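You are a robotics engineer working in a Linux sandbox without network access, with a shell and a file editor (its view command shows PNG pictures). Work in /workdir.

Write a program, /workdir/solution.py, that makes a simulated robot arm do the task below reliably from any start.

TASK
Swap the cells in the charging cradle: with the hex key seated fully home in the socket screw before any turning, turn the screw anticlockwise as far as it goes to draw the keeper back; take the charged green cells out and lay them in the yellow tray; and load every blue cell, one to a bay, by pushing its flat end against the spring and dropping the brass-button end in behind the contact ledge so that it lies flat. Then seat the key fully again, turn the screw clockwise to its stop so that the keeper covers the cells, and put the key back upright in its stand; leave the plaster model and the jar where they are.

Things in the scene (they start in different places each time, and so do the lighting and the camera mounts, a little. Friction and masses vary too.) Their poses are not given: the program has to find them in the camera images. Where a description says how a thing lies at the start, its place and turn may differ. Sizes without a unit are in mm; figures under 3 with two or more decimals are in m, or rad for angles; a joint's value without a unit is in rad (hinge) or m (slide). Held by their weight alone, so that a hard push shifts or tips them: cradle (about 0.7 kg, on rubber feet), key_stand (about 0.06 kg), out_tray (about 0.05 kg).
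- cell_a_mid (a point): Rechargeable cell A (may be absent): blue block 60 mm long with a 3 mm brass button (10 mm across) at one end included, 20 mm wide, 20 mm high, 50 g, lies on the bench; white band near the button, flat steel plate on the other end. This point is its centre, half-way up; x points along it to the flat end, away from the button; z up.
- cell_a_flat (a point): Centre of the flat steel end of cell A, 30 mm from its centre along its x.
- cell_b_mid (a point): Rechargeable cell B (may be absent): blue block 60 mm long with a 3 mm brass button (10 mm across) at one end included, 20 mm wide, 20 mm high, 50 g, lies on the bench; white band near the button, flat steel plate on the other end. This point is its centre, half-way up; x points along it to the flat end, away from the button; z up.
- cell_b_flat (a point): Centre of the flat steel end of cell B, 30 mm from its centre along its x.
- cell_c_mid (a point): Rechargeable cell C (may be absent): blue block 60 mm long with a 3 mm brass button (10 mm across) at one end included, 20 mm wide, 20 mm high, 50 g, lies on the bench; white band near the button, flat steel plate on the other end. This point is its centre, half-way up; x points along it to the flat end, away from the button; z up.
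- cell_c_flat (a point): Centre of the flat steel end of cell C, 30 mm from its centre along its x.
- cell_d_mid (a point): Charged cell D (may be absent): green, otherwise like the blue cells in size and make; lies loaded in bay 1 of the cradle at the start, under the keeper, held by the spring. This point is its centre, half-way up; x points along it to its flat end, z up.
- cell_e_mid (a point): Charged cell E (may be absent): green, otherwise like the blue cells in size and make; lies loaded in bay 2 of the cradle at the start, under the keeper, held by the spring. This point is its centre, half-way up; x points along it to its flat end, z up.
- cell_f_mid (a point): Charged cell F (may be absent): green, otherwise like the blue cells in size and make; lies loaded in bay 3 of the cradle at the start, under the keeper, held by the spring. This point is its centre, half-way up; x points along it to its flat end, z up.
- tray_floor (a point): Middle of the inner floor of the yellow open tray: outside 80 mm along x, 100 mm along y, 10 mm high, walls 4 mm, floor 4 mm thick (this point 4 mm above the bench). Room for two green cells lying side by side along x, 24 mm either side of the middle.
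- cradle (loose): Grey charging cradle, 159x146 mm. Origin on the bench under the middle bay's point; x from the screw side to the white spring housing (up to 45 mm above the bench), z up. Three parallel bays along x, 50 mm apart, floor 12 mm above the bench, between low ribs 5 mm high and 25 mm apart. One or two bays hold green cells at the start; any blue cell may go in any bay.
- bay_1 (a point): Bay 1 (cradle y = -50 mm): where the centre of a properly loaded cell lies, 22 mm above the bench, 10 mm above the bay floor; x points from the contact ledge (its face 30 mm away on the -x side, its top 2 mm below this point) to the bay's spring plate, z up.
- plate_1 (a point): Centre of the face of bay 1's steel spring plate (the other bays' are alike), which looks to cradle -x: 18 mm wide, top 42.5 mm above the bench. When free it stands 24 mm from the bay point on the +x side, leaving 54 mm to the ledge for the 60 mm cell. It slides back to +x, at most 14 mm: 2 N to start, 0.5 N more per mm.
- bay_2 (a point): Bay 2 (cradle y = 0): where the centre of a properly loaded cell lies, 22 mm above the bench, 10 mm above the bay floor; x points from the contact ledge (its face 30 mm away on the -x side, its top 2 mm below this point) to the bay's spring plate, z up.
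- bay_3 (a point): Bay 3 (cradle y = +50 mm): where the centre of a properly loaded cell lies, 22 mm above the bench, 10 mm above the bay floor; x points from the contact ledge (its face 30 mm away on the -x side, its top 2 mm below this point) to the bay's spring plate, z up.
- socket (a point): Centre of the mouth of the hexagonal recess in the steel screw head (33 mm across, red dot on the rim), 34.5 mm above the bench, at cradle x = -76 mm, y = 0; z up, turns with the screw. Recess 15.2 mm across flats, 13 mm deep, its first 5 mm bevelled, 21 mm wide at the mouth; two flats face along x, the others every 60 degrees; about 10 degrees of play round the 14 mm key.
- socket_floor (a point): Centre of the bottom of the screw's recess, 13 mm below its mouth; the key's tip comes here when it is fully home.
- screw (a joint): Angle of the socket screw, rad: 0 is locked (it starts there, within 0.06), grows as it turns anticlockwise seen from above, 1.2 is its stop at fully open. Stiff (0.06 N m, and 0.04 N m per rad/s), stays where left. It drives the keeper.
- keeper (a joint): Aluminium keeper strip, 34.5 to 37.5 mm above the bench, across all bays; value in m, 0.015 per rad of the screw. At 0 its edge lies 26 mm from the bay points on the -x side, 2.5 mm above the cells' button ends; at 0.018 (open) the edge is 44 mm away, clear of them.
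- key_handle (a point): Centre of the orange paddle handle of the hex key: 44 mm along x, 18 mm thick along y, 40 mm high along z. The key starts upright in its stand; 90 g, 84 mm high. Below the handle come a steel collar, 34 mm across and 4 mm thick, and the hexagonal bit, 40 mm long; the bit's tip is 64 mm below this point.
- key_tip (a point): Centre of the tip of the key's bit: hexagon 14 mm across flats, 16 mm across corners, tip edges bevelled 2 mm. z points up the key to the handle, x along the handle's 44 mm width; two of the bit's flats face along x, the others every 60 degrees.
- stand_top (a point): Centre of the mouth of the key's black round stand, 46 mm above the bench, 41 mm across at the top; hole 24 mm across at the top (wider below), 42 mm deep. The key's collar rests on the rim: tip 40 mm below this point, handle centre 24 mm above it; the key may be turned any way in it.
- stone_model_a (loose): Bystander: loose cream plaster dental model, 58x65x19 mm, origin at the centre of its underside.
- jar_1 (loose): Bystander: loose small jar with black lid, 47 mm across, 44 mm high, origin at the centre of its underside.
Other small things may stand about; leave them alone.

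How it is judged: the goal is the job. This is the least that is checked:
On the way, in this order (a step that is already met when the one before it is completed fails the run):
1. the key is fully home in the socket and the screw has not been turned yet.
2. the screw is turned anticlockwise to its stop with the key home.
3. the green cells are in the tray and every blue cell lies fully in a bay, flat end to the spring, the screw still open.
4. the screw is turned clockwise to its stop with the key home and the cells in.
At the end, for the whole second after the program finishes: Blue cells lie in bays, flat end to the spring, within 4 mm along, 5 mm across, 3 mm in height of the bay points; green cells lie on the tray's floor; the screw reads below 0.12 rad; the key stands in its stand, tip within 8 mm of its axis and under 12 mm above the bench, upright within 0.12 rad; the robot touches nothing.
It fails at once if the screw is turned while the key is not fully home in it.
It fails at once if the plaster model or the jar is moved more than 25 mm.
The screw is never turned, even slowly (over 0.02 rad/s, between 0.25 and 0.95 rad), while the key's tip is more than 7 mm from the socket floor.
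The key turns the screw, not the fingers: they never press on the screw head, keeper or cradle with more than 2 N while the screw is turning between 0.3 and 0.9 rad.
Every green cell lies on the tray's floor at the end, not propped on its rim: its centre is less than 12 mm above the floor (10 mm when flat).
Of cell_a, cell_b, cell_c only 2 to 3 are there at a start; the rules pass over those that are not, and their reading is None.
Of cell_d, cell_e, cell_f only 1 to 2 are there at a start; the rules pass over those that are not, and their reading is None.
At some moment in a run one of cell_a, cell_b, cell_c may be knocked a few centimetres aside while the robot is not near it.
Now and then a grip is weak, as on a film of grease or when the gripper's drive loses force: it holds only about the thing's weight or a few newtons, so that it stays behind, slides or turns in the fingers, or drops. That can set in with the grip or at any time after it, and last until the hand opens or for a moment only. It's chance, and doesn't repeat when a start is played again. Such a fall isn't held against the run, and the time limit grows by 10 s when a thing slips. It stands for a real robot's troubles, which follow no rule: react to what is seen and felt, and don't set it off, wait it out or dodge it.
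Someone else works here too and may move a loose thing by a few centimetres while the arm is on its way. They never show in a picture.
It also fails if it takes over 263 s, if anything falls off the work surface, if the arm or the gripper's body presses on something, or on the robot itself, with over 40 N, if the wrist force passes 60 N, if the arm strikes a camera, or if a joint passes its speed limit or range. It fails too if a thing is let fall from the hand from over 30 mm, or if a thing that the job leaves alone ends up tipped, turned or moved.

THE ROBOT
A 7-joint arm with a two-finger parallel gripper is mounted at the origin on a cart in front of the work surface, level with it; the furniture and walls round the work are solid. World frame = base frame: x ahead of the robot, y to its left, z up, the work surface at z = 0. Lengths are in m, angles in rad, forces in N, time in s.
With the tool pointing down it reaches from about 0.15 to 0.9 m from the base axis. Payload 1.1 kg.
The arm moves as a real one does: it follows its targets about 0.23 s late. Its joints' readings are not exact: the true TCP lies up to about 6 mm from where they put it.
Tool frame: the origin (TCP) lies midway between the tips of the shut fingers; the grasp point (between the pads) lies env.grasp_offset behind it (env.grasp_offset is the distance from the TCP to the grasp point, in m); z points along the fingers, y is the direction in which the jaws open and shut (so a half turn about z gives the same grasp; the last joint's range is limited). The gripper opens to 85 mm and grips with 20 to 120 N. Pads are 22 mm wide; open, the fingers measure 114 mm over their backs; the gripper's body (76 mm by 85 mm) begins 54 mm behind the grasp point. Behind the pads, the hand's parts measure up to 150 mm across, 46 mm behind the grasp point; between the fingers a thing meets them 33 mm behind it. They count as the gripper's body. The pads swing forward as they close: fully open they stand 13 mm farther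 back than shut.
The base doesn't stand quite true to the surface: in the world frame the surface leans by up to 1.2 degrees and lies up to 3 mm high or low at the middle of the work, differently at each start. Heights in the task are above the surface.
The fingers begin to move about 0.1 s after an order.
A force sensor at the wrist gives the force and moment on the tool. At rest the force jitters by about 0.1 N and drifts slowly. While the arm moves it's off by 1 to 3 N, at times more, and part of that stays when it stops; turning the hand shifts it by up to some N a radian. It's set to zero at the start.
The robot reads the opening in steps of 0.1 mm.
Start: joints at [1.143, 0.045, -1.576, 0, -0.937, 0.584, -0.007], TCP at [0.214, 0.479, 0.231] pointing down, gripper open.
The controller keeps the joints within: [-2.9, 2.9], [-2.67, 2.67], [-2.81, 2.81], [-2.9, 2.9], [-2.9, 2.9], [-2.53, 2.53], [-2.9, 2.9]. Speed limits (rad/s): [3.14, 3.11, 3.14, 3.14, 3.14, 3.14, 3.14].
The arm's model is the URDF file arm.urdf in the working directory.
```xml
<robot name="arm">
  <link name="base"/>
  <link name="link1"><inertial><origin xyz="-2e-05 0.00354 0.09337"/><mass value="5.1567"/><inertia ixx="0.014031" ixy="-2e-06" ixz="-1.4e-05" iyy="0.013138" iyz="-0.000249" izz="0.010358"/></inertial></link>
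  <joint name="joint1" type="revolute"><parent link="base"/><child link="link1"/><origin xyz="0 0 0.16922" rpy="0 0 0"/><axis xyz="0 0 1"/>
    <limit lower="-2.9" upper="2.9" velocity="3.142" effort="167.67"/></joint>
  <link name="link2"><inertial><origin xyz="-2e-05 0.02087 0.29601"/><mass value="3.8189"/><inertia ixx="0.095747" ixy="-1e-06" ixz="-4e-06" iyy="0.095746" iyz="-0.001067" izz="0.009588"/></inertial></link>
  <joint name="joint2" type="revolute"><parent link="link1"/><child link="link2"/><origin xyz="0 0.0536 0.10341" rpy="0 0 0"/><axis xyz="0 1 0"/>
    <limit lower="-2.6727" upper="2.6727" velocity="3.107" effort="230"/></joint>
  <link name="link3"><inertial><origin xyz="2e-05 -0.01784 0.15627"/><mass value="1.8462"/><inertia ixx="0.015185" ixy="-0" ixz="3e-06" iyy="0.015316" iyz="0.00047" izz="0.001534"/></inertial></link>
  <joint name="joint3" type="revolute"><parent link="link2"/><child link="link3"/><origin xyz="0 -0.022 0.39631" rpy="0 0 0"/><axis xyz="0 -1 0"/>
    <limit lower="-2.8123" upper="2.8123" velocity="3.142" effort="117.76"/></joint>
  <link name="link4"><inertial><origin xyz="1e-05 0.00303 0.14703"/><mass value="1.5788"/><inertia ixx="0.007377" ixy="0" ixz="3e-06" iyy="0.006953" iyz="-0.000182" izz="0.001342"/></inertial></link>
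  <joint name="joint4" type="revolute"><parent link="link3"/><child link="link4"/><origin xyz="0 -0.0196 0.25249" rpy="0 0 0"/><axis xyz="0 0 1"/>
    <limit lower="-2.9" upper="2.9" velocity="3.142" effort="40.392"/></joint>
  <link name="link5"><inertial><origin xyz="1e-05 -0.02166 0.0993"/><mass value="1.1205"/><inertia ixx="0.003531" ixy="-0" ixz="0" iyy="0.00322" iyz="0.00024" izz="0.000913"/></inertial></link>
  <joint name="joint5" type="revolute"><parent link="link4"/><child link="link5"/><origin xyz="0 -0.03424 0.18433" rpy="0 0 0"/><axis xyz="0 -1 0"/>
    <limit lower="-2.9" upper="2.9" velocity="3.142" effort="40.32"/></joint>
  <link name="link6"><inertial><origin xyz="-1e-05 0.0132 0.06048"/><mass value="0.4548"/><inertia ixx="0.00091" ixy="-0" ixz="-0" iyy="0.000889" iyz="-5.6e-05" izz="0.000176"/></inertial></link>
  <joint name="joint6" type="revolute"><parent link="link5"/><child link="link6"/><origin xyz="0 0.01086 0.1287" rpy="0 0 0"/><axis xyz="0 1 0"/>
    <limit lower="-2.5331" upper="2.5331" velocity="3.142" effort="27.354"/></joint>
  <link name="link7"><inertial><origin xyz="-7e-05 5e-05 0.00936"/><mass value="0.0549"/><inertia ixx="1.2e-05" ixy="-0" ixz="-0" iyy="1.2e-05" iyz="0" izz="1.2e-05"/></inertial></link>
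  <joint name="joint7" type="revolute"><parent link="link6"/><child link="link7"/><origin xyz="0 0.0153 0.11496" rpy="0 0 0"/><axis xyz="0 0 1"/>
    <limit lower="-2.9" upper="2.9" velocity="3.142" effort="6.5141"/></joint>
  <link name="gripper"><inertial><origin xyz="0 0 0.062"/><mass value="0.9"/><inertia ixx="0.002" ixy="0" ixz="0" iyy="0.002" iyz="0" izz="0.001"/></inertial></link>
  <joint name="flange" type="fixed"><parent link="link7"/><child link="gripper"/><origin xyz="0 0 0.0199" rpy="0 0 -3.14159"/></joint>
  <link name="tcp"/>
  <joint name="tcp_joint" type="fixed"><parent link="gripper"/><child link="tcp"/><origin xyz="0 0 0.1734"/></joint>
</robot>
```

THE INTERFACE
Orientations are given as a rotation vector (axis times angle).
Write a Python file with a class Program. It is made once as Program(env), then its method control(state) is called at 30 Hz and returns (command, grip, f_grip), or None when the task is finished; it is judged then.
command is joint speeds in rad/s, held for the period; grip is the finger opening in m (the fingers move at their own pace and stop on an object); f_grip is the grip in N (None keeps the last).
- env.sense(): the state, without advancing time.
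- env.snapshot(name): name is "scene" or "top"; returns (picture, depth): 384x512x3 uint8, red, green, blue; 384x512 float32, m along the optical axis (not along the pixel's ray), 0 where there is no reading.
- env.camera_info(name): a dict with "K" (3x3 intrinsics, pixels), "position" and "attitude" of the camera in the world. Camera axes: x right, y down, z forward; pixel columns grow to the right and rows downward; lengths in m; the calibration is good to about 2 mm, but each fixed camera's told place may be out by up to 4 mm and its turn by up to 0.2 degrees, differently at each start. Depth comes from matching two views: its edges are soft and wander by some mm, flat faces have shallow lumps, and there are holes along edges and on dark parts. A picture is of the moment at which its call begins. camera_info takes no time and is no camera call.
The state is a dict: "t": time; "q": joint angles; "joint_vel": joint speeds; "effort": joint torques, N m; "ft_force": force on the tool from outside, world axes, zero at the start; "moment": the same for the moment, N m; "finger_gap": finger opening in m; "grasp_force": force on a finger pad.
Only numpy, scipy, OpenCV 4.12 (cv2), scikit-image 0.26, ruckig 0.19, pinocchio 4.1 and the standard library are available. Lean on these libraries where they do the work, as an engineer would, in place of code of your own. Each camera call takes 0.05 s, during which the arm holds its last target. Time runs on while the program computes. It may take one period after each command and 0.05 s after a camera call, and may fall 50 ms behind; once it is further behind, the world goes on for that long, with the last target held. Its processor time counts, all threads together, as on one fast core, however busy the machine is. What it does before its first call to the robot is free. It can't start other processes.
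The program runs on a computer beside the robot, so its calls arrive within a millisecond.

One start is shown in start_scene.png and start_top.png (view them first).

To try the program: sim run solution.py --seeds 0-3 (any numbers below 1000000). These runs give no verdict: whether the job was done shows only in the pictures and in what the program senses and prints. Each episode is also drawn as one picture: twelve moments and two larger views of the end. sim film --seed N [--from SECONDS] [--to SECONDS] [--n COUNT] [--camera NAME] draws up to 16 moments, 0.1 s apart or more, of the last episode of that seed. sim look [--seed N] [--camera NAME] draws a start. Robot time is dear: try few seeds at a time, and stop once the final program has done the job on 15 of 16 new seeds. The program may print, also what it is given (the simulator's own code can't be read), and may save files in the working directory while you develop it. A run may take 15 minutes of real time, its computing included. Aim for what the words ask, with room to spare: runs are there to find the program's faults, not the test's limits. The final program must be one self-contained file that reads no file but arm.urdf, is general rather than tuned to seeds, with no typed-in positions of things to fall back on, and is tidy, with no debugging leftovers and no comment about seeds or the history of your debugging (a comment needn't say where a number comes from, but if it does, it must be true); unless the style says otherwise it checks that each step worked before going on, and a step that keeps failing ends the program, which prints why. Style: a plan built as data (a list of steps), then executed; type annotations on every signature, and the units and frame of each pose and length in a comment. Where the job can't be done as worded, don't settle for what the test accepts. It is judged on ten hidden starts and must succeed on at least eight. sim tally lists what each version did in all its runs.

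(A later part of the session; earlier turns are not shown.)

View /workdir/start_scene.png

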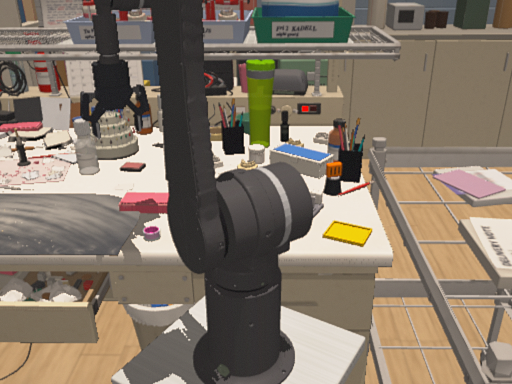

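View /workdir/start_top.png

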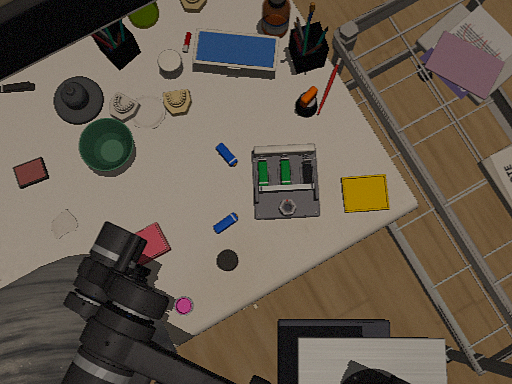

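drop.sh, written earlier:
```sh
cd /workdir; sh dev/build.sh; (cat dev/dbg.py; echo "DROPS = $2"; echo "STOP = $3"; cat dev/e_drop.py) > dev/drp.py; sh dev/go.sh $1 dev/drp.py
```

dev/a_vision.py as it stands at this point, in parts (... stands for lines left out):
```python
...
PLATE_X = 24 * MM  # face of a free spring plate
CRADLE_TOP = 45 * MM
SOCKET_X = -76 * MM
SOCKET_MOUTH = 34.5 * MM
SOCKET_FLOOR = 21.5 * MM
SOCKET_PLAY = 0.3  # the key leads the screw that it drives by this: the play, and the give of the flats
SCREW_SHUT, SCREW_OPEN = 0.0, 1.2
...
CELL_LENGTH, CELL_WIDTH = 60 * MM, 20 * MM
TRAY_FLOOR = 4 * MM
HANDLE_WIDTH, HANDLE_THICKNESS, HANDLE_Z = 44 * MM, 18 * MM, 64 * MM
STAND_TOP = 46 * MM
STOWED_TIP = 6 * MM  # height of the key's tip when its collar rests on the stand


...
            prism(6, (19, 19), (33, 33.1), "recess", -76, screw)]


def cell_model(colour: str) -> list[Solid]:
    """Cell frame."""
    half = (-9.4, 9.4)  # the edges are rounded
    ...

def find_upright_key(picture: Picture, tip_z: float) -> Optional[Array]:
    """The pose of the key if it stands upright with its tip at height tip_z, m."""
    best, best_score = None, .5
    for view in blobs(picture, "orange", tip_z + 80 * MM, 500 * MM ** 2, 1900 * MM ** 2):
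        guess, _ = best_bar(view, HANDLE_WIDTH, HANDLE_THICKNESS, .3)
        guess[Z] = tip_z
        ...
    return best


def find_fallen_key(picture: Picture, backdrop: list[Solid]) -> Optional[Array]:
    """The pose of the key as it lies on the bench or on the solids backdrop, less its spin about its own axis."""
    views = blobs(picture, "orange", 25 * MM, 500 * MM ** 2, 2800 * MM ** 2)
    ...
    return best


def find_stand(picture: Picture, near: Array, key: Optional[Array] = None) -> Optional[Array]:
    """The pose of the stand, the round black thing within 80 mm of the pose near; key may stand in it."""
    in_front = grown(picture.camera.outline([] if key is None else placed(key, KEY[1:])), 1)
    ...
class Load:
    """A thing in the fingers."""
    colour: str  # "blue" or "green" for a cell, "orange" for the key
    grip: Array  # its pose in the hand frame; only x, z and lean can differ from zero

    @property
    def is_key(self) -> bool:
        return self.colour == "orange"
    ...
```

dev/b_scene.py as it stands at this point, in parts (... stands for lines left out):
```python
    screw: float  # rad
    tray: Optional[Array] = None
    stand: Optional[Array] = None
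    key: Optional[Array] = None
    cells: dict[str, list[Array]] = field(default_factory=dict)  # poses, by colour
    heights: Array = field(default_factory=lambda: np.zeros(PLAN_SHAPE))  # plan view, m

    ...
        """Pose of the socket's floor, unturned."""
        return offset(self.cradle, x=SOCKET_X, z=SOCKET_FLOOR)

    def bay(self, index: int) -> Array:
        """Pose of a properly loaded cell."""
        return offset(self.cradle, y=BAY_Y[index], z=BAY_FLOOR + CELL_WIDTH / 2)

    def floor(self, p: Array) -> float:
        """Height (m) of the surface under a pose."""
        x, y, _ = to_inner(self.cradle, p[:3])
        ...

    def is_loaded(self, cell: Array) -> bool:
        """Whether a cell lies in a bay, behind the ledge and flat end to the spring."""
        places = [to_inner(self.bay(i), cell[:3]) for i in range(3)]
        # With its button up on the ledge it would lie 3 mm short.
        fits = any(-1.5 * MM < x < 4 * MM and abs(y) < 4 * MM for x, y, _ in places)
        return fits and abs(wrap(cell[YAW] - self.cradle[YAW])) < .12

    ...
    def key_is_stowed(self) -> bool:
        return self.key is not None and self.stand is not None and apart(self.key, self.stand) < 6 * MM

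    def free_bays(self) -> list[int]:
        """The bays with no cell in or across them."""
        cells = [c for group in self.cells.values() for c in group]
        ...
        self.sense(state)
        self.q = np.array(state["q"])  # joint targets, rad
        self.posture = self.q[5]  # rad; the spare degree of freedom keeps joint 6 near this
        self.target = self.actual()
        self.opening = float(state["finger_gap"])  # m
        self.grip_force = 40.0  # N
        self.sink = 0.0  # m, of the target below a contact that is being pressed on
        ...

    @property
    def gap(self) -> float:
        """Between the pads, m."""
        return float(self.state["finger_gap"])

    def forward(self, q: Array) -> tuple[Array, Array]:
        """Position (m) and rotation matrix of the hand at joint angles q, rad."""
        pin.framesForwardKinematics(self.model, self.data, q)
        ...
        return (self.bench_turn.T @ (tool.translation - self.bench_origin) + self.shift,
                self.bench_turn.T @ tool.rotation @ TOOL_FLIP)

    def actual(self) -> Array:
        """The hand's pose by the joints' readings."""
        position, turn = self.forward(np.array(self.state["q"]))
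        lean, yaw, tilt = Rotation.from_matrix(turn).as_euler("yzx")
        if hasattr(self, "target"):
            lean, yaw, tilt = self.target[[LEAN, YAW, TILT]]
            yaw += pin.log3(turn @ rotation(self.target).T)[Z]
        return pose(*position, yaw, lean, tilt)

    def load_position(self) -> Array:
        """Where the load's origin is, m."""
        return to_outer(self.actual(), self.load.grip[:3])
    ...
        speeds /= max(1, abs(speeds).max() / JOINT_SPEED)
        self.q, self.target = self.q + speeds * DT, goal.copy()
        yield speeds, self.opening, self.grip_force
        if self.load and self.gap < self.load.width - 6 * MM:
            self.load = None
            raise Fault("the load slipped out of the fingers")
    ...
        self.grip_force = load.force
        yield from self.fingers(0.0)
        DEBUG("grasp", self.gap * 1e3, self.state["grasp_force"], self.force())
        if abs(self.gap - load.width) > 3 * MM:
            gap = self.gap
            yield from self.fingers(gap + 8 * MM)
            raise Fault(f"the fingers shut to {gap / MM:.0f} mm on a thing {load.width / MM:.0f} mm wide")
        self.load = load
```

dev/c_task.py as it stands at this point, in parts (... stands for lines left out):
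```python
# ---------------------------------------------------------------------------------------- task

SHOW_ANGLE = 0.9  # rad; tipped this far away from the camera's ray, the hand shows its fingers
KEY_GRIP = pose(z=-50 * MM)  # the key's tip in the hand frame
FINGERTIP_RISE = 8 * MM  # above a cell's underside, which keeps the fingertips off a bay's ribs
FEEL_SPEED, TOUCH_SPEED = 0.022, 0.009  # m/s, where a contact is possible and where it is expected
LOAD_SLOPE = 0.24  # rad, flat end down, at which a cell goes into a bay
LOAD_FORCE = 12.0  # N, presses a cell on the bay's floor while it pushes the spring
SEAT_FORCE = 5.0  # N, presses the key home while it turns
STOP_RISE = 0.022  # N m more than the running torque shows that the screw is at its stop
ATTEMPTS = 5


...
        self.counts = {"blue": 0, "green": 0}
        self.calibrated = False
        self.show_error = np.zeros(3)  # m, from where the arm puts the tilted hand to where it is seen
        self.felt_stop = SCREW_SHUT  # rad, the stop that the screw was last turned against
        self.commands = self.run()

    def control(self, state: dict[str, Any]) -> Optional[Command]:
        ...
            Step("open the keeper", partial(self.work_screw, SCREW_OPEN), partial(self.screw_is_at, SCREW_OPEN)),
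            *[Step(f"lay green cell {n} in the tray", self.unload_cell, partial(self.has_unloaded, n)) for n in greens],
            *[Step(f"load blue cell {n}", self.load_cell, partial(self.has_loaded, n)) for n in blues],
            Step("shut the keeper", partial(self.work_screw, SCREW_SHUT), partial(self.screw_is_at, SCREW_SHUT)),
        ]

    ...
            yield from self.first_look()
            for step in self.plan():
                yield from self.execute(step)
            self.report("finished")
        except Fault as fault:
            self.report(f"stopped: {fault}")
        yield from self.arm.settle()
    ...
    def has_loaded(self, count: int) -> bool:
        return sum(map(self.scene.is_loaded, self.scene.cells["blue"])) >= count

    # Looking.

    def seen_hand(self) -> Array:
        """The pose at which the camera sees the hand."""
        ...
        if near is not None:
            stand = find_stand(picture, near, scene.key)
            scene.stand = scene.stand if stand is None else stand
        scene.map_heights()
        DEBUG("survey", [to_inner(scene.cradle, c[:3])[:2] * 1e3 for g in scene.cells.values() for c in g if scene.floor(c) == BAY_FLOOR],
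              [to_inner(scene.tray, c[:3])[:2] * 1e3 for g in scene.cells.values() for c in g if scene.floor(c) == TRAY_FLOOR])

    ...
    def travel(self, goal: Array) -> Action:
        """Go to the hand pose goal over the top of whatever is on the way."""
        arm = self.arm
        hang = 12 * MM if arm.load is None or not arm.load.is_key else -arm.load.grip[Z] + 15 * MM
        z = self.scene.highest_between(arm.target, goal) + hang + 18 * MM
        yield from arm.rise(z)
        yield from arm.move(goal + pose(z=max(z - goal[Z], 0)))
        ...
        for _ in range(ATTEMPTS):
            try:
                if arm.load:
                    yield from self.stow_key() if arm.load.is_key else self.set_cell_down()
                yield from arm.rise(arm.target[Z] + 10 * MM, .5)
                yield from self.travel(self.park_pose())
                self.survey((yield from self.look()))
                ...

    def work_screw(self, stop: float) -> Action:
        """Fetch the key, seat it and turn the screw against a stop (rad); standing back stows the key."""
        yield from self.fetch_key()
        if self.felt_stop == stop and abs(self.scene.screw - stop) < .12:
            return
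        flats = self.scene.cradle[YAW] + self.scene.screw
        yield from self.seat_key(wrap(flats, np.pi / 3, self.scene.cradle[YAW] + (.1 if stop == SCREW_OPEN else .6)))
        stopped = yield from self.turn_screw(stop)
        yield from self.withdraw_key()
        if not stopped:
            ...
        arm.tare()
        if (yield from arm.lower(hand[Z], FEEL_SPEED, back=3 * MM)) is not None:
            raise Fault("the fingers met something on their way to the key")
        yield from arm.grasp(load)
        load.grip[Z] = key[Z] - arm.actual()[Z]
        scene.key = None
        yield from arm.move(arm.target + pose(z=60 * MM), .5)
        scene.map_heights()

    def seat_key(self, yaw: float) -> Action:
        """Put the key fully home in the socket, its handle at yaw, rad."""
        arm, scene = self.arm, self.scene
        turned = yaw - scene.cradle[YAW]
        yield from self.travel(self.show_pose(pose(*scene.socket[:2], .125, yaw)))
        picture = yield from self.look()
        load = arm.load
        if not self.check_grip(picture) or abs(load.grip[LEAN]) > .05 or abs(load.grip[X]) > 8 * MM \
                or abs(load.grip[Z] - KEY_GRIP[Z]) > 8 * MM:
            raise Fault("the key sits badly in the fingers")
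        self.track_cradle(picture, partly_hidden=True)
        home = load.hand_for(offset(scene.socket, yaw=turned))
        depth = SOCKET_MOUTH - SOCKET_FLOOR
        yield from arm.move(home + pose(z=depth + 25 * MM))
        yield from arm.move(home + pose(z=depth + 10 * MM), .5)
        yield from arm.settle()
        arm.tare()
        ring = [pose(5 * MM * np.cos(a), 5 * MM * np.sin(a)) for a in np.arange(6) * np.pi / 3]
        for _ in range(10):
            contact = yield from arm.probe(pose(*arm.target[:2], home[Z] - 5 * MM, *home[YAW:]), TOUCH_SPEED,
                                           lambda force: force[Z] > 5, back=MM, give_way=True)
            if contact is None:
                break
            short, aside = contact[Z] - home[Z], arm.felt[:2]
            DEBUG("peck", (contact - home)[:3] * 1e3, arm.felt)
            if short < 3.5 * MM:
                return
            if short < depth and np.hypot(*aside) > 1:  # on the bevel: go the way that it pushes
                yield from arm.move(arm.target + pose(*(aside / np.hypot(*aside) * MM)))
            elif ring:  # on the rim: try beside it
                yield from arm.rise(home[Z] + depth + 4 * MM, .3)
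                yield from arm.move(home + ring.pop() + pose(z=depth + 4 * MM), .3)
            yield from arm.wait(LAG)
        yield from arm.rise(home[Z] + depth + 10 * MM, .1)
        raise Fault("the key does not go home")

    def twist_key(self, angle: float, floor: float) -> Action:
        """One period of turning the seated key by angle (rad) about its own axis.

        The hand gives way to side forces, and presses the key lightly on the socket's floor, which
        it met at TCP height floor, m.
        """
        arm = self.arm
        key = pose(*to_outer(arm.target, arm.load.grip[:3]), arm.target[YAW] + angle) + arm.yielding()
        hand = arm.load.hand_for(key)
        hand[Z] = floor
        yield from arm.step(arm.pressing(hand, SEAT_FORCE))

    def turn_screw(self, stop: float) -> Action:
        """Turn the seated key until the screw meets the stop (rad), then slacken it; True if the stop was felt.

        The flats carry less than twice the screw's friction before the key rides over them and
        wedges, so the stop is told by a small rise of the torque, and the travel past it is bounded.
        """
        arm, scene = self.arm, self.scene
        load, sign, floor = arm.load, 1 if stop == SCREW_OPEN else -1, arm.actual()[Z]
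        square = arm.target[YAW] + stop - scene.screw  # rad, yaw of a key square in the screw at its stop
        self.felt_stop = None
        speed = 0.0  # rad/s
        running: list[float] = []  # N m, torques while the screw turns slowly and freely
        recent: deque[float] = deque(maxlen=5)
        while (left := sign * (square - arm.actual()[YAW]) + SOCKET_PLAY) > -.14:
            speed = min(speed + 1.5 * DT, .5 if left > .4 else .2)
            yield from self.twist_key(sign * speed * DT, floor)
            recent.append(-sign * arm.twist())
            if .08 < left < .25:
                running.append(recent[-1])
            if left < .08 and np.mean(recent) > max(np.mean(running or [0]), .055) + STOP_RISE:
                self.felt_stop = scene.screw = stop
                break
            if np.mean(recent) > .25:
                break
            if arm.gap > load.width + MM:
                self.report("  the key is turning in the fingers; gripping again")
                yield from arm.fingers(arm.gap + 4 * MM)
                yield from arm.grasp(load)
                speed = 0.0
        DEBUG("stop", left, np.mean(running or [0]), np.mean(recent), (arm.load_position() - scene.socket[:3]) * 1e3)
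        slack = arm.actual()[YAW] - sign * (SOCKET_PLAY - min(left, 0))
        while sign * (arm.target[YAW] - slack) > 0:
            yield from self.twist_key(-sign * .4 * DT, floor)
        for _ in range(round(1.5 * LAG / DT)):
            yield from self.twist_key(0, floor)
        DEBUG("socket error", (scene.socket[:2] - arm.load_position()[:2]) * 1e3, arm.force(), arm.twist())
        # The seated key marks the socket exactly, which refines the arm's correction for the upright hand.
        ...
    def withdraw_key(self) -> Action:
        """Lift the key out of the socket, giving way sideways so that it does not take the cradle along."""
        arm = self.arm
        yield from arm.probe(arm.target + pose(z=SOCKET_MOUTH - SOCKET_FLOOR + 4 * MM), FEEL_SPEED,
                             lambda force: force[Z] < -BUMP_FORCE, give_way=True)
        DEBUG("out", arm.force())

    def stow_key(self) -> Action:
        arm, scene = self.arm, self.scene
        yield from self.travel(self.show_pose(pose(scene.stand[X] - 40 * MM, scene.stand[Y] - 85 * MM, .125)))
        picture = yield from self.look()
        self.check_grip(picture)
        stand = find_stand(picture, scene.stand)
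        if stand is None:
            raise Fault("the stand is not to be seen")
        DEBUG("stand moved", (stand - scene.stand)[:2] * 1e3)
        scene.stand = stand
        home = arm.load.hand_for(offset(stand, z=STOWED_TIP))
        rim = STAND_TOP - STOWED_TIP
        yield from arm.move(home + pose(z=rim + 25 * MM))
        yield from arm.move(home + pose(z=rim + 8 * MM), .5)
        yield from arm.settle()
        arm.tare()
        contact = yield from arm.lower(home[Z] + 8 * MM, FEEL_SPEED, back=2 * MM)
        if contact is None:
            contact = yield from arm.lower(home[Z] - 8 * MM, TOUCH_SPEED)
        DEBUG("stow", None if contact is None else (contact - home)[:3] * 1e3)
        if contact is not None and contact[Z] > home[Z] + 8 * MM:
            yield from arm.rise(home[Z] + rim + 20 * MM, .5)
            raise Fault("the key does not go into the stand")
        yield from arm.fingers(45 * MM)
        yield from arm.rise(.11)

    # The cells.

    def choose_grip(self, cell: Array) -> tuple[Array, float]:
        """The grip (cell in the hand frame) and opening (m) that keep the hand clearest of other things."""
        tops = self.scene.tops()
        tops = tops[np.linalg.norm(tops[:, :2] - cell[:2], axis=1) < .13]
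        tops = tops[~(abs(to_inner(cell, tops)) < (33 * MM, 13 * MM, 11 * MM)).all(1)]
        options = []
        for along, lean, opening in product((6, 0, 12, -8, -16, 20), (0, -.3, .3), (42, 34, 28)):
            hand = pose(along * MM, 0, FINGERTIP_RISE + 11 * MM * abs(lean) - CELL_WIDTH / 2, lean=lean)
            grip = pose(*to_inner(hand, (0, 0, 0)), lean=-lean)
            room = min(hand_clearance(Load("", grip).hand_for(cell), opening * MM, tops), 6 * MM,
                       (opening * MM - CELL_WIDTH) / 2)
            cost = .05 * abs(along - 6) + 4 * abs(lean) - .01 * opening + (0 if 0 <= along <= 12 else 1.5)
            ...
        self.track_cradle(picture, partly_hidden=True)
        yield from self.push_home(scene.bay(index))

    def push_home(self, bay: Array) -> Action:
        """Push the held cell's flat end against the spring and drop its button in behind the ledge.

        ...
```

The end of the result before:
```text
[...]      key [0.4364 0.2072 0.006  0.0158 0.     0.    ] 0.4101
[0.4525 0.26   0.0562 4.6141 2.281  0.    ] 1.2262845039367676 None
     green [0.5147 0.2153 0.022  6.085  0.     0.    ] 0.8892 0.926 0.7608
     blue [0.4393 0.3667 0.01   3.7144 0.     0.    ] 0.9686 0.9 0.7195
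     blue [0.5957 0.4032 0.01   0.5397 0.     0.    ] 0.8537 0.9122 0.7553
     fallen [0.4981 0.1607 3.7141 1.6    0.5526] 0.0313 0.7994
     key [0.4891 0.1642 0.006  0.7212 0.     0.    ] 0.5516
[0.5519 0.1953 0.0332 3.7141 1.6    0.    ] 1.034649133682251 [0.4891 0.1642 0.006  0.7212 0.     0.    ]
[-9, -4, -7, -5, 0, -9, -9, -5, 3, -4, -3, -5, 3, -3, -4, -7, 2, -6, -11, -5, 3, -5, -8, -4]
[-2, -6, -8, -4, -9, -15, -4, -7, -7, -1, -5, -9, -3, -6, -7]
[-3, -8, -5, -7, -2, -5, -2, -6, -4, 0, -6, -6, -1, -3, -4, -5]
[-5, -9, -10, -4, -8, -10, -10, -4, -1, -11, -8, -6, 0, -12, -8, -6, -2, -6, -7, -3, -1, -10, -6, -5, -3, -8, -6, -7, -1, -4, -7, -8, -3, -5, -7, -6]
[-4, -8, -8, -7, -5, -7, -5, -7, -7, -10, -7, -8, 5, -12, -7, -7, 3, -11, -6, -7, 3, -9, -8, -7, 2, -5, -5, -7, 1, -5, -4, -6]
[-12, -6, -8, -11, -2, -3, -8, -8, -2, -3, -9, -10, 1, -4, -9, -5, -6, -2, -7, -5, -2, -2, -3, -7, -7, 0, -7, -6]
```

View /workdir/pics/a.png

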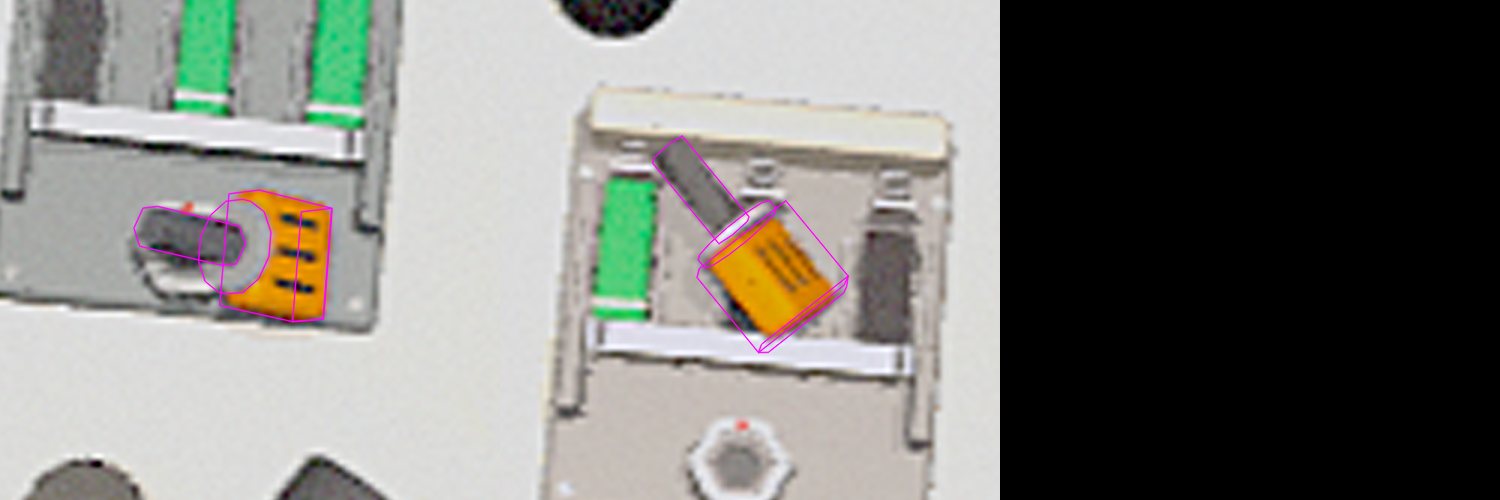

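```bash
cd /workdir && cp dev/a_vision.py dev/a0.bak && cp dev/b_scene.py dev/b0.bak && cp dev/c_task.py dev/c0.bak && python - <<'E'
def edit(p, pairs):
    s=open(p).read()
    for a,b in pairs:
        if isinstance(a,tuple):
            i=s.index(a[0]); j=s.index(a[1],i); s=s[:i]+b+s[j:]
        else:
            assert s.count(a)==1,(a,s.count(a)); s=s.replace(a,b)
    open(p,'w').write(s)

edit('dev/a_vision.py',[
("    best, best_score = None, .5\n    for view in blobs(picture, \"orange\", tip_z","    best, best_score = None, .75\n    for view in blobs(picture, \"orange\", tip_z"),
(("def find_fallen_key","def find_stand("),'''def key_by_handle(handle: Array) -> Array:
    """The key's pose, given the pose of the centre of its handle."""
    return pose(*to_outer(handle, (0, 0, -HANDLE_Z)), *handle[YAW:])


def find_fallen_key(picture: Picture, backdrop: list[Solid]) -> Optional[Array]:
    """The pose of the handle's centre as the key lies on the bench or on the solids backdrop.

    Its yaw points from the tip to the handle; its spin about its own axis is left out.
    """
    def model(z: float, p: Array) -> list[Solid]:
        """The handle at height z (m); p holds its x and y (m) and its yaw, lean and spin (rad)."""
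        key = key_by_handle(pose(p[0], p[1], z, p[2], p[3]))
        parts = KEY if to_inner(key, eye)[Z] > 0 else KEY[::-1]
        return backdrop + placed(key, placed(pose(yaw=p[4] % np.pi), parts))

    eye, level = picture.camera.position, 25 * MM
    heights = np.nan_to_num(picture.plan(picture.points[..., Z], level), nan=level)
    turns = list(product(np.arange(16) * np.pi / 8, (1, 1.6, 2.2), np.arange(4) * np.pi / 4))
    best, best_score = None, .55
    for view in blobs(picture, "orange", level, 500 * MM ** 2, 2800 * MM ** 2):
        z = max(float(np.median(heights[view > 0])) - 4 * MM, LYING_HANDLE_Z)
        ray = np.append(PLAN_XY[view > 0].mean(0), level) - eye
        centre = eye + ray * (z - eye[Z]) / ray[Z]
        p, score = fit(picture, partial(model, z), [(*centre[:2], *turn) for turn in turns], (MM, MM, .03, .06, .08),
                       ["orange", "grey"], prism(12, (125, 125), (0, 1), "").corners + centre, picture.hidden)
        DEBUG("fallen", p, z, score)
        if score > best_score:
            best, best_score = pose(p[0], p[1], z, p[2], p[3]), score
    return best


'''),
("STAND_TOP = 46 * MM\n","""LYING_HANDLE_Z, LYING_LEAN = 13 * MM, 1.76  # m and rad, of a key that lies on its collar and its handle's end
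STAND_TOP = 46 * MM
"""),
("""    grip: Array  # its pose in the hand frame; only x, z and lean can differ from zero
""","""    grip: Array  # its pose in the hand frame; only x, z and lean can differ from zero
    askew: bool = False  # a fallen key, which the fingers take across its handle's width or thickness
"""),
('''        """Between the pads, m."""
        return HANDLE_THICKNESS if self.is_key else CELL_WIDTH
''','''        """Between the pads, m; the least for a key that is askew."""
        return HANDLE_THICKNESS if self.is_key else CELL_WIDTH
'''),
])

edit('dev/b_scene.py',[
("""    key: Optional[Array] = None
""","""    key: Optional[Array] = None  # if it stands upright
    fallen_key: Optional[Array] = None  # pose of its handle's centre, if it does not
"""),
(('    def bay(self','    def floor('),'''    @property
    def bays(self) -> list[Array]:
        """Poses of properly loaded cells."""
        return [offset(self.cradle, y=y, z=BAY_FLOOR + CELL_WIDTH / 2) for y in BAY_Y]

    @property
    def tray_places(self) -> list[Array]:
        """Poses of two cells side by side in the tray."""
        return [offset(self.tray, y=side * 23 * MM, z=TRAY_FLOOR + CELL_WIDTH / 2) for side in (-1, 1)]

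'''),
("to_inner(self.bay(i), cell[:3]) for i in range(3)]","to_inner(bay, cell[:3]) for bay in self.bays]"),
("any(-1.5 * MM < x","any(-.7 * MM < x"),
(('    def free_bays','    def tops('),'''    def vacant(self, places: list[Array]) -> list[int]:
        """The indices of the places (poses for a cell) with no cell in, across or close beside them."""
        cells = [c for group in self.cells.values() for c in group]
        points = np.vstack([to_outer(c, np.linspace((-.03, 0, 0), (.03, 0, 0), 7)) for c in cells] or [[0, 0, 0]])
        return [i for i, p in enumerate(places) if not (abs(to_inner(p, points)[:, :2]) < (.04, .035)).all(1).any()]

    def solids(self) -> list[Solid]:
        """The models of the things that stand or lie in known poses."""
        things = [(self.cradle, cradle_model(self.screw)), (self.tray, TRAY), (self.stand, STAND), (self.key, KEY),
                  *[(c, cell_model(colour)) for colour, group in self.cells.items() for c in group]]
        return [solid for p, model in things if p is not None for solid in placed(p, model)]

    def map_heights(self) -> None:
        """Fill in heights: from the models for the known things, from the depth image for the rest."""
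        picture = self.picture
        solids = self.solids() + placed(self.cradle, SPRINGS)
        others = ~picture.bare() & ~grown(picture.camera.outline(solids), 5) & ~picture.hidden
        points = picture.points[others & (picture.points[..., Z] > 12 * MM)]
        index = np.round((points[:, :2] - PLAN_ORIGIN) / GRID).astype(int)
        inside = ((index >= 0) & (index < PLAN_SHAPE)).all(1)
        self.heights = np.zeros(PLAN_SHAPE, np.float32)
        np.maximum.at(self.heights, tuple(index[inside].T), points[inside, Z])
        for solid in sorted(solids, key=lambda s: s.corners[:, Z].max()):
            ring = np.round((solid.corners[:, :2] - PLAN_ORIGIN)[:, ::-1] / GRID * 16).astype(np.int32)
            cv2.fillConvexPoly(self.heights, cv2.convexHull(ring), float(solid.corners[:, Z].max()), shift=4)

'''),
("        self.target = self.actual()\n","""        position, turn = self.forward(self.q)
        lean, yaw, tilt = Rotation.from_matrix(turn).as_euler("yzx")
        self.target = pose(*position, yaw, lean, tilt)
"""),
(('    def actual(','    def load_position'),'''    def actual(self) -> Array:
        """The hand's pose: its position and yaw by the joints' readings, its lean and tilt as ordered."""
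        position, turn = self.forward(np.array(self.state["q"]))
        yaw = self.target[YAW] + pin.log3(turn @ rotation(self.target).T)[Z]
        return pose(*position, yaw, self.target[LEAN], self.target[TILT])

'''),
('''    def forward(self''','''    @property
    def grip_is_weak(self) -> bool:
        return self.state["grasp_force"] < self.grip_force / 4

    def forward(self'''),
("self.gap < self.load.width - 6 * MM:","self.gap < 11 * MM:"),
("""        if abs(self.gap - load.width) > 3 * MM:
            gap = self.gap
""","""        gap = self.gap
        if not load.width - 3 * MM < gap < (HANDLE_WIDTH + 5 * MM if load.askew else load.width + 3 * MM):
"""),
("""        self.load = load
""",'''        self.load = load

    def regrip(self) -> Action:
        """Let go of a load that rests on something, and grasp it afresh."""
        load = self.load
        yield from self.fingers(self.gap + 10 * MM)
        yield from self.grasp(load)

    def take(self, load: Load, lift: Array, pace: float) -> Action:
        """Grasp the load and lift it by a small change of pose; if the grip goes weak, go back and renew it."""
        rest = self.target.copy()
        yield from self.grasp(load)
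        for _ in range(3):
            yield from self.move(rest + lift, pace)
            if not self.grip_is_weak:
                return
            DEBUG("weak at lift")
            yield from self.move(rest, pace)
            yield from self.settle()
            yield from self.regrip()
        raise Fault("the grip stays weak")
'''),
])
s=open('dev/a_vision.py').read()
s=s.replace('''def cell_model(''','''SPRINGS = [box((24, 45), (y - 9, y + 9), (12, 43), "steel") for y in (-50, 0, 50)]  # with their plates


def cell_model(''',1)
open('dev/a_vision.py','w').write(s)

edit('dev/c_task.py',[
("KEY_GRIP = pose(z=-50 * MM)  # the key's tip in the hand frame\n","""KEY_GRIP = pose(z=-55 * MM)  # the key's tip in the hand frame
RESCUE_LEAN = 0.9  # rad, at which the hand takes a lying key so that it can stand it up
"""),
("ATTEMPTS = 5","ATTEMPTS = 6"),
("        self.felt_stop = SCREW_SHUT  # rad, the stop that the screw was last turned against\n",
"""        self.felt_stop: Optional[float] = SCREW_SHUT  # rad, the stop that the screw stands against
        self.misses: list[Array] = []  # hand poses at which the fingers failed to take a cell
"""),
("""            Step("shut the keeper", partial""","""            Step("put stray cells right", self.put_cell_right, self.cells_are_swapped),
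            Step("shut the keeper", partial"""),
("""            self.report("finished")
""","""            if not self.cells_are_swapped():
                raise Fault("the last look does not show every cell in its place")
            self.report("finished")
"""),
("""    # Looking.
""","""    def cells_are_swapped(self) -> bool:
        return self.has_unloaded(self.counts["green"]) and self.has_loaded(self.counts["blue"])

    # Looking.
"""),
("""        scene.map_heights()
        DEBUG("survey\"""","""        scene.fallen_key = find_fallen_key(picture, scene.solids()) if scene.key is None else None
        scene.map_heights()
        DEBUG("survey\""""),
("""        hang = 12 * MM if arm.load is None or not arm.load.is_key else -arm.load.grip[Z] + 15 * MM
""","""        hang = 12 * MM + (np.linalg.norm(arm.load.grip[:3]) if arm.load and arm.load.is_key else 0)
"""),
("""                    yield from self.stow_key() if arm.load.is_key else self.set_cell_down()
""","""                    can_stand_up = arm.load.is_key and abs(arm.load.grip[LEAN]) < 1.05
                    yield from self.stow_key() if can_stand_up else self.set_down()
"""),
("""        yield from self.fetch_key()
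        if self.felt""","""        if self.scene.fallen_key is not None:
            yield from self.rescue_key()
            return
        yield from self.fetch_key()
        if self.felt"""),
("""        flats = self.scene.cradle[YAW] + self.scene.screw
        yield from self.seat_key(wrap(flats, np.pi / 3, self.scene.cradle[YAW] + (.1 if stop == SCREW_OPEN else .6)))
""","""        self.scene.screw = self.scene.screw if self.felt_stop is None else (self.scene.screw + self.felt_stop) / 2
        yield from self.seat_key(wrap(self.scene.screw, np.pi / 3, .1 if stop == SCREW_OPEN else .6))
"""),
(("""        yield from arm.grasp(load)
        load.grip[Z] = key[Z]""","    def twist_key"),'''        load.grip[Z] = key[Z] - arm.actual()[Z]
        yield from arm.take(load, pose(z=(25 if key[Z] == STOWED_TIP else 8) * MM), .4)
        scene.key = None
        yield from arm.rise(hand[Z] + 60 * MM, .6)
        scene.map_heights()

    def rescue_key(self) -> Action:
        """Pick up the fallen key; standing back then puts it in its stand, or else lays it on the bench.

        A key that lies handily is taken with the hand leaned over its handle, so that leaning the
        other way stands it up. Any other is taken from above, to be laid down handily first.
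        """
        arm, scene = self.arm, self.scene
        handle = scene.fallen_key.copy()
        bearing = np.arctan2(handle[Y], handle[X])
        handle[YAW] = wrap(handle[YAW], about=bearing)
        lean = 0.0
        if scene.floor(handle) == 0 and abs(handle[LEAN] - LYING_LEAN) < .25 \\
                and .9 < abs(handle[YAW] - bearing) < 2.3 and self.rescue_room(handle) > 0:
            lean, handle[Z], handle[LEAN] = RESCUE_LEAN, LYING_HANDLE_Z, LYING_LEAN
        elif abs(handle[YAW] - bearing) > WRIST_RANGE:
            handle[YAW], handle[LEAN] = wrap(handle[YAW] + np.pi, about=bearing), -handle[LEAN]
        self.report("  picking up the fallen key")
        hand = pose(*handle[:YAW + 1], lean)
        hand[:3] = to_outer(hand, (0, 0, -6 * MM if lean else -10 * MM))
        arm.opening = 62 * MM
        yield from self.travel(hand + pose(z=40 * MM))
        yield from arm.settle()
        arm.tare()
        yield from arm.lower(hand[Z], FEEL_SPEED, back=4 * MM)
        yield from arm.settle()
        grip = pose(*to_inner(arm.actual(), key_by_handle(handle)[:3]) * (1, 0, 1), lean=handle[LEAN] - lean)
        yield from arm.take(Load("orange", grip, askew=True), pose(z=12 * MM), .3)

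    def rescue_room(self, handle: Array) -> float:
        """The gap (m) between other things and the hand when leaned over a lying key with its handle at this pose."""
        tops = self.scene.tops()
        tops = tops[np.linalg.norm(tops[:, :2] - handle[:2], axis=1) > 30 * MM]
        tops = tops[(abs(to_inner(pose(*handle[:2], yaw=handle[YAW]), tops)[:, :2] + (.04, 0)) > (.04, .025)).any(1)]
        hand = pose(*handle[:2], LYING_HANDLE_Z, handle[YAW], RESCUE_LEAN)
        return hand_clearance(hand, 62 * MM, np.vstack([tops, tops * (1, 1, .5)])) - 6 * MM

    def seat_key(self, turned: float) -> Action:
        """Put the key fully home in the socket, its handle at the yaw turned (rad) in the cradle frame."""
        arm, scene = self.arm, self.scene
        load = arm.load
        for _ in range(2):
            yield from self.travel(self.show_pose(pose(*scene.socket[:2], .13, scene.cradle[YAW] + turned)))
            picture = yield from self.look()
            if not self.check_grip(picture) or abs(load.grip[LEAN]) > .05 or abs(load.grip[X]) > 8 * MM \\
                    or abs(load.grip[Z] - KEY_GRIP[Z]) > 9 * MM:
                raise Fault("the key sits badly in the fingers")
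            self.track_cradle(picture, partly_hidden=True)
            home = load.hand_for(offset(scene.socket, yaw=turned))
            if (yield from self.feel_for_socket(home)):
                return
            yield from arm.rise(home[Z] + SOCKET_DEPTH + 10 * MM, .1)
        raise Fault("the key does not go home")

    def feel_for_socket(self, home: Array) -> Action:
        """Feel the key's way into the socket; True if it meets the floor, as it should at the hand pose home."""
        arm = self.arm
        yield from arm.move(home + pose(z=SOCKET_DEPTH + 25 * MM))
        yield from arm.move(home + pose(z=SOCKET_DEPTH + 10 * MM), .5)
        yield from arm.settle()
        arm.tare()
        ring = [pose(5 * MM * np.cos(a), 5 * MM * np.sin(a)) for a in np.arange(4) * np.pi / 2]
        for _ in range(6):
            contact = yield from arm.probe(pose(*arm.target[:2], home[Z] - 4 * MM, *home[YAW:]), TOUCH_SPEED,
                                           lambda force: force[Z] > 5, back=MM, give_way=True)
            DEBUG("peck", None if contact is None else (contact - home)[:3] * 1e3, arm.felt)
            if contact is None or contact[Z] < home[Z] - 2 * MM or arm.grip_is_weak:
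                yield from arm.regrip()  # the key may have slid up between the fingers
                break
            short, aside = contact[Z] - home[Z], arm.felt[:2]
            if short < 3.5 * MM:
                return True
            if short < SOCKET_DEPTH and np.hypot(*aside) > 1:  # on the bevel: go the way that it pushes
                yield from arm.move(arm.target + pose(*(aside / np.hypot(*aside) * MM)))
            elif abs(short - SOCKET_DEPTH) < 4 * MM and ring:  # on the rim: try beside it
                yield from arm.rise(contact[Z] + 4 * MM, .3)
                yield from arm.move(home + ring.pop() + pose(z=short + 4 * MM), .3)
            else:
                break
            yield from arm.wait(LAG)
        return False

'''),
("""        load, sign, floor = arm.load, 1 if stop""","""        sign, floor = 1 if stop"""),
("""        speed = 0.0  # rad/s
        running""","""        speed, regrips = 0.0, 0  # rad/s; count
        running"""),
(("            if arm.gap > load.width + MM:","        DEBUG(\"stop\""),'''            if arm.grip_is_weak or arm.gap > HANDLE_THICKNESS + MM:
                if regrips == 3:
                    break
                self.report("  the key is loose in the fingers; gripping again")
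                yield from arm.regrip()
                speed, regrips = 0.0, regrips + 1
'''),
("pose(z=SOCKET_MOUTH - SOCKET_FLOOR + 4 * MM)","pose(z=SOCKET_DEPTH + 4 * MM)"),
(("    def stow_key","    # The cells."),'''    def stow_key(self) -> Action:
        arm, scene = self.arm, self.scene
        load = arm.load
        beside = pose(scene.stand[X] - 40 * MM, scene.stand[Y] - 85 * MM, .13, lean=-load.grip[LEAN])
        yield from self.travel(beside if load.askew else self.show_pose(beside))
        picture = yield from self.look()
        if not load.askew:
            self.check_grip(picture)
        stand = find_stand(picture, scene.stand)
        if stand is None:
            raise Fault("the stand is not to be seen")
        DEBUG("stand moved", (stand - scene.stand)[:2] * 1e3)
        scene.stand = stand
        rim = STAND_TOP - STOWED_TIP
        for aside in (0, 7 * MM, -7 * MM):
            home = load.hand_for(offset(stand, x=aside, z=STOWED_TIP))
            yield from arm.move(home + pose(z=rim + 25 * MM))
            yield from arm.move(home + pose(z=rim + 8 * MM), .5)
            yield from arm.settle()
            arm.tare()
            contact = yield from arm.lower(home[Z] + 8 * MM, FEEL_SPEED, back=2 * MM)
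            if contact is None:
                contact = yield from arm.lower(home[Z] - 9 * MM, TOUCH_SPEED)
            DEBUG("stow", None if contact is None else (contact - home)[:3] * 1e3)
            if contact is None or contact[Z] < home[Z] + 15 * MM:
                yield from arm.fingers(arm.gap + 25 * MM)
                yield from arm.rise(.11)
                return
            yield from arm.rise(home[Z] + rim + 25 * MM, .5)
        raise Fault("the key does not go into the stand")

'''),
(("            room = min(hand_clearance(Load","    def push_home"),'''            hand = Load("", grip).hand_for(cell)
            room = min(hand_clearance(hand, opening * MM, tops), 6 * MM, (opening * MM - CELL_WIDTH) / 2)
            cost = .05 * abs(along - 6) + 4 * abs(lean) - .01 * opening + (0 if 0 <= along <= 12 else 1.5)
            cost += 20 * sum(apart(hand, miss) < 4 * MM and miss[LEAN] == hand[LEAN] for miss in self.misses)
            options.append((room / MM - cost, grip, opening * MM))
        _, grip, opening = max(options, key=lambda o: o[0])
        DEBUG("choose", _, grip, opening)
        return grip, opening

    def pick_cell(self, colour: str, cell: Array) -> Action:
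        arm, scene = self.arm, self.scene
        grip, opening = self.choose_grip(cell)
        load = Load(colour, grip)
        # Where the wrist's range falls a little short, the shutting fingers turn the cell the rest.
        hand = load.hand_for(pose(*cell[:3], arm.reachable_yaw(cell, 2 * np.pi)))
        in_cradle, sprung = scene.floor(cell) == BAY_FLOOR, scene.is_loaded(cell)
        arm.opening = opening
        yield from self.travel(hand + pose(z=(CRADLE_TOP + 6 * MM - hand[Z] if in_cradle else 22 * MM)))
        yield from arm.settle()
        arm.tare()
        contact = yield from arm.lower(hand[Z], FEEL_SPEED, back=1.5 * MM)
        if contact is not None:
            if sprung and contact[Z] > hand[Z] + 5 * MM:
                raise Fault("the fingers met something on their way to the cell")
            # A dropped cell may be propped up on what the fingers met, so the grasp is still worth trying.
            self.misses.append(hand)
            yield from arm.settle()
        load.grip[Z] -= min(arm.actual()[Z] - hand[Z], 5 * MM)
        along = pose(*rotation(scene.cradle)[:, X])
        if sprung:  # ease the button off the ledge, lift it over, and let the spring out
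            yield from arm.take(load, along * MM + pose(z=12 * MM), .15)
            yield from arm.move(arm.target - along * 7 * MM, .3)
        else:
            yield from arm.take(load, pose(z=12 * MM), .4)
        scene.cells[colour] = [c for c in scene.cells[colour] if c is not cell]
        yield from arm.rise(arm.target[Z] + 15 * MM, .5)
        scene.map_heights()

    def lay(self, place: Array, slow_from: float) -> Action:
        """Lay the load at the pose place, feeling the way from slow_from (m) above it, and let go."""
        arm = self.arm
        hand = arm.load.hand_for(place)
        yield from self.travel(hand + pose(z=slow_from))
        yield from arm.settle()
        arm.tare()
        contact = yield from arm.lower(hand[Z] + 5 * MM, FEEL_SPEED, 2.5)
        if contact is None:  # at worst the fingertips meet the surface first
            contact = yield from arm.lower(min(hand[Z], 0) - 4 * MM, TOUCH_SPEED, 2.5)
        DEBUG("lay", None if contact is None else (contact - hand)[:3] * 1e3)
        if contact is None:
            raise Fault("nothing was felt under the load")
        yield from arm.fingers(arm.gap + 10.5 * MM)

    def set_down(self) -> Action:
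        """Lay the load on a free spot of the bench; the key so that it lies handily for standing it up."""
        load = self.arm.load
        spot = self.scene.free_spot(self.arm.target, (70 if load.is_key else 55) * MM)
        if not load.is_key:
            yield from self.lay(offset(spot, z=CELL_WIDTH / 2), 35 * MM)
            return
        bearing = np.arctan2(spot[Y], spot[X])
        handle = max((offset(pose(*spot[:2], LYING_HANDLE_Z, bearing + turn), x=20 * MM)
                      for turn in (-2, -1.6, -1.2, 1.2, 1.6, 2)), key=self.rescue_room)
        if load.grip[LEAN] < 0:
            handle[YAW] = wrap(handle[YAW] + np.pi, about=bearing)
        handle[LEAN] = load.grip[LEAN] + np.clip(np.copysign(LYING_LEAN, load.grip[LEAN]) - load.grip[LEAN], -.6, .6)
        yield from self.lay(key_by_handle(handle), 40 * MM)

    def put_cell_right(self) -> Action:
        yield from self.load_cell() if self.has_unloaded(self.counts["green"]) else self.unload_cell()

    def unload_cell(self) -> Action:
        scene = self.scene
        waiting = [c for c in scene.cells["green"] if not scene.is_in_tray(c)]
        if not waiting or scene.tray is None:
            raise Fault("a green cell or the tray is not to be seen")
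        # A cell that lies across both places in the tray has to be moved first.
        choice = waiting if scene.vacant(scene.tray_places) else scene.cells["green"]
        yield from self.pick_cell("green", min(choice, key=lambda c: apart(c, scene.tray)))
        if not (free := scene.vacant(scene.tray_places)):
            raise Fault("there is no room in the tray")
        place = scene.tray_places[free[0]]
        place[YAW] = wrap(place[YAW], np.pi, np.arctan2(place[Y], place[X]))
        yield from self.lay(place, 25 * MM)

    def load_cell(self) -> Action:
        arm, scene = self.arm, self.scene
        waiting = [c for c in scene.cells["blue"] if not scene.is_loaded(c)]
        if not waiting:
            raise Fault("a blue cell is not to be seen")
        yield from self.pick_cell("blue", min(waiting, key=lambda c: apart(c, scene.cradle)))
        if not (free := scene.vacant(scene.bays)):
            raise Fault("no bay is free")
        load = arm.load
        above = pose(*offset(scene.bays[free[0]], x=-10 * MM)[:2], .09, scene.cradle[YAW], -load.grip[LEAN])
        yield from self.travel(self.show_pose(above))
        picture = yield from self.look()
        if not self.check_grip(picture):
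            raise Fault("the cell is not to be seen in the fingers")
        tips = to_inner(load.grip, [(-11 * MM, 0, 0), (11 * MM, 0, 0)])  # cell frame, m
        if tips[:, Z].min() < -4 * MM or tips[:, Z].min() > 5 * MM or not -4 * MM < tips[:, X].mean() < 16 * MM \\
                or abs(load.grip[LEAN]) > .4:
            raise Fault("the cell sits badly in the fingers")
        if arm.grip_is_weak:
            raise Fault("the grip is too weak to push the spring back")
        self.track_cradle(picture, partly_hidden=True)
        yield from self.push_home(scene.bays[free[0]])

'''),
])
s=open('dev/a_vision.py').read()
s=s.replace("SOCKET_MOUTH = 34.5 * MM\n","SOCKET_DEPTH = 13 * MM\n")
open('dev/a_vision.py','w').write(s)
E
grep -n SOCKET_MOUTH dev/[abc]_*.py; sh dev/drop.sh 7,8 "[('orange',1,1.5,2.1)]" 0; grep -hE "fallen|grasp|lay |stow|stand moved|peck|^[0-9]" dev/runs/*.txt | cut -c1-150
```

```text
seed 7: stopped at 258.01 s: the program stopped with an error, or used up its computing time (258.01 s, 13.53 s of it while the program computed)
  peaks (forces smoothed over 0.04 s; joint_speed as a share of its limit): {'wrist_N': 30.7, 'joint_speed': 0.74}; upsets: ['cell_b knocked at 29.2 s']
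  printed:
    Traceback (most recent call last):
      File "/workdir/dev/drp.py", line 1674, in control
        c = super().control(s)
      File "/workdir/dev/drp.py", line 1659, in control
        pickle.dump(dict(log=np.array(self.log), pics=self.pics, cam=cam), open(self.name + '.pkl', 'wb'))
        ~~~~~~~~~~~^^^^^^^^^^^^^^^^^^^^^^^^^^^^^^^^^^^^^^^^^^^^^^^^^^^^^^^^^^^^^^^^^^^^^^^^^^^^^^^^^^^^^^^
    OSError: [Errno 27] File too large
    dev/runs/1799225805847
    [['orange', 1, 2.0052000000000003]]
       1.5 s  match the arm to the camera
      13.4 s  open the keeper
            DROP 22.1 [0.633 0.176 0.151 0.587 0.    0.271]
      22.8 s    the load slipped out of the fingers
      25.1 s  open the keeper
      25.1 s    picking up the fallen key
      42.2 s  open the keeper
      42.2 s    picking up the fallen key
      58.2 s  open the keeper
      58.2 s    picking up the fallen key
      84.2 s  open the keeper
     119.6 s  lay green cell 1 in the tray
     132.8 s  lay green cell 2 in the tray
     146.1 s  load blue cell 1
     167.6 s  load blue cell 2
     193.0 s  load blue cell 2
     217.1 s  load blue cell 2
     240.1 s  load blue cell 2
seed 8: ran (162.89 s, 6.14 s of it while the program computed)
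  peaks (forces smoothed over 0.04 s; joint_speed as a share of its limit): {'wrist_N': 26.61, 'joint_speed': 0.73}; upsets: ['cell_c knocked at 15.1 s', 'out_tray was moved 16 mm at 66.0 s']
  printed:
    dev/runs/1799225805882
    [['orange', 1, 1.5888]]
       1.5 s  match the arm to the camera
      12.6 s  open the keeper
            DROP 20.9 [0.634 0.208 0.13  0.598 0.    0.018]
      21.6 s    the load slipped out of the fingers
      23.7 s  open the keeper
      58.2 s  lay green cell 1 in the tray
      71.7 s  lay green cell 1 in the tray
      83.5 s  load blue cell 1
     105.5 s  load blue cell 2
     125.9 s  shut the keeper
     160.8 s  finished
seed 7 drawn, picture: /workdir/pics/film_31_7.png
seed 8 drawn, picture: /workdir/pics/film_31_8.png
2 run
1.5 match the arm to the camera
13.4 open the keeper
        20.1 grasp 16.936 59.2687 [-0.1151, -0.0686, 0.9322]
22.8   the load slipped out of the fingers
        25.1 fallen [0.6647, 0.2385, 0.0896, 1.7476, 1.4499] 0.013 0.7904
25.1 open the keeper
25.1   picking up the fallen key
        32.2 grasp 42.486 62.7141 [-1.4266, -0.2763, 10.2765]
        38.8 lay [0.6107, 0.182, -0.5439]
        42.2 fallen [0.6577, 0.3538, 1.6809, 1.7204, 0.9904] 0.013 0.6221
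42.2 open the keeper
42.2   picking up the fallen key
        49.3 grasp 42.486 63.0767 [-1.2616, -1.3243, 9.7819]
        55.1 lay [0.5973, 0.284, 1.0674]
        58.2 fallen [0.5413, 0.3947, 1.8353, 1.7312, 1.5939] 0.013 0.7057
58.2 open the keeper
58.2   picking up the fallen key
        65.1 grasp 42.194 61.6246 [-0.1358, -2.4939, 3.9907]
        69.5 stand moved [0.0124, -0.0103]
        72.2 stow [0.5729, 0.1925, 36.1454]
        74.9 stow [0.538, 0.1901, 36.8134]
        80.8 stow [0.8713, 0.0795, -4.087]
84.2 open the keeper
        91.4 grasp 16.936 59.7594 [-1.6104, -1.0558, 7.562]
        99.5 peck [1.8037, 0.7172, 7.2589] [1.2619, -0.8548, 5.9636]
        101.3 peck [3.3458, 0.2695, 1.4361] [-2.0661, -0.764, 8.4766]
        110.1 stand moved [-0.3514, 0.0514]
        115.7 stow [0.6638, -0.0125, 0.0734]
119.6 lay green cell 1 in the tray
        124.2 grasp 18.542 50.4834 [-3.5215, -5.5791, 19.0276]
        130.0 lay [0.7078, -0.1628, 1.195]
132.8 lay green cell 2 in the tray
        137.6 grasp 18.542 50.4097 [-2.7349, -4.6633, 19.0414]
        143.3 lay [0.7413, -0.1712, 1.324]
146.1 load blue cell 1
        151.2 grasp 18.396 52.7035 [-2.3562, -1.7779, 15.6439]
167.6 load blue cell 2
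        173.2 grasp 18.25 52.1102 [-2.4102, -1.4363, 12.6105]
193.0 load blue cell 2
        198.4 grasp 18.688 54.9839 [-1.5988, -8.979, 16.4408]
217.1 load blue cell 2
        221.8 grasp 18.688 54.6505 [-2.4188, -6.2741, 16.5548]
240.1 load blue cell 2
1.5 match the arm to the camera
12.6 open the keeper
        19.3 grasp 17.082 58.8474 [-1.5066, -0.0549, 5.1595]
21.6   the load slipped out of the fingers
23.7 open the keeper
        31.0 grasp 17.082 59.1714 [-0.4798, -0.6799, 4.1253]
        39.7 peck [1.3607, 0.2838, 1.3607] [-0.5056, -1.8453, 6.604]
        48.7 stand moved [-0.7237, -0.1386]
        54.4 stow [0.5899, 0.1197, -0.0332]
58.2 lay green cell 1 in the tray
        63.5 grasp 18.542 51.8744 [-3.9113, -0.8981, 13.6176]
        68.6 lay [0.6253, -0.0693, 6.5506]
71.7 lay green cell 1 in the tray
        76.2 grasp 18.688 51.5269 [-1.1125, 0.067, 6.6113]
        80.5 lay [0.6657, -0.1916, -0.2323]
83.5 load blue cell 1
        89.0 grasp 18.396 52.8209 [-1.954, -1.8423, 12.6724]
105.5 load blue cell 2
        110.5 grasp 18.396 52.7147 [-2.1497, -1.6184, 9.8287]
125.9 shut the keeper
        133.3 grasp 17.082 58.8963 [-0.7182, -0.1096, 4.3751]
        142.1 peck [0.0258, 0.041, 1.3591] [-1.9358, -1.197, 6.2659]
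        151.2 stand moved [-0.112, 0.2258]
        157.0 stow [0.6109, 0.1194, -0.179]
160.8 finished
```

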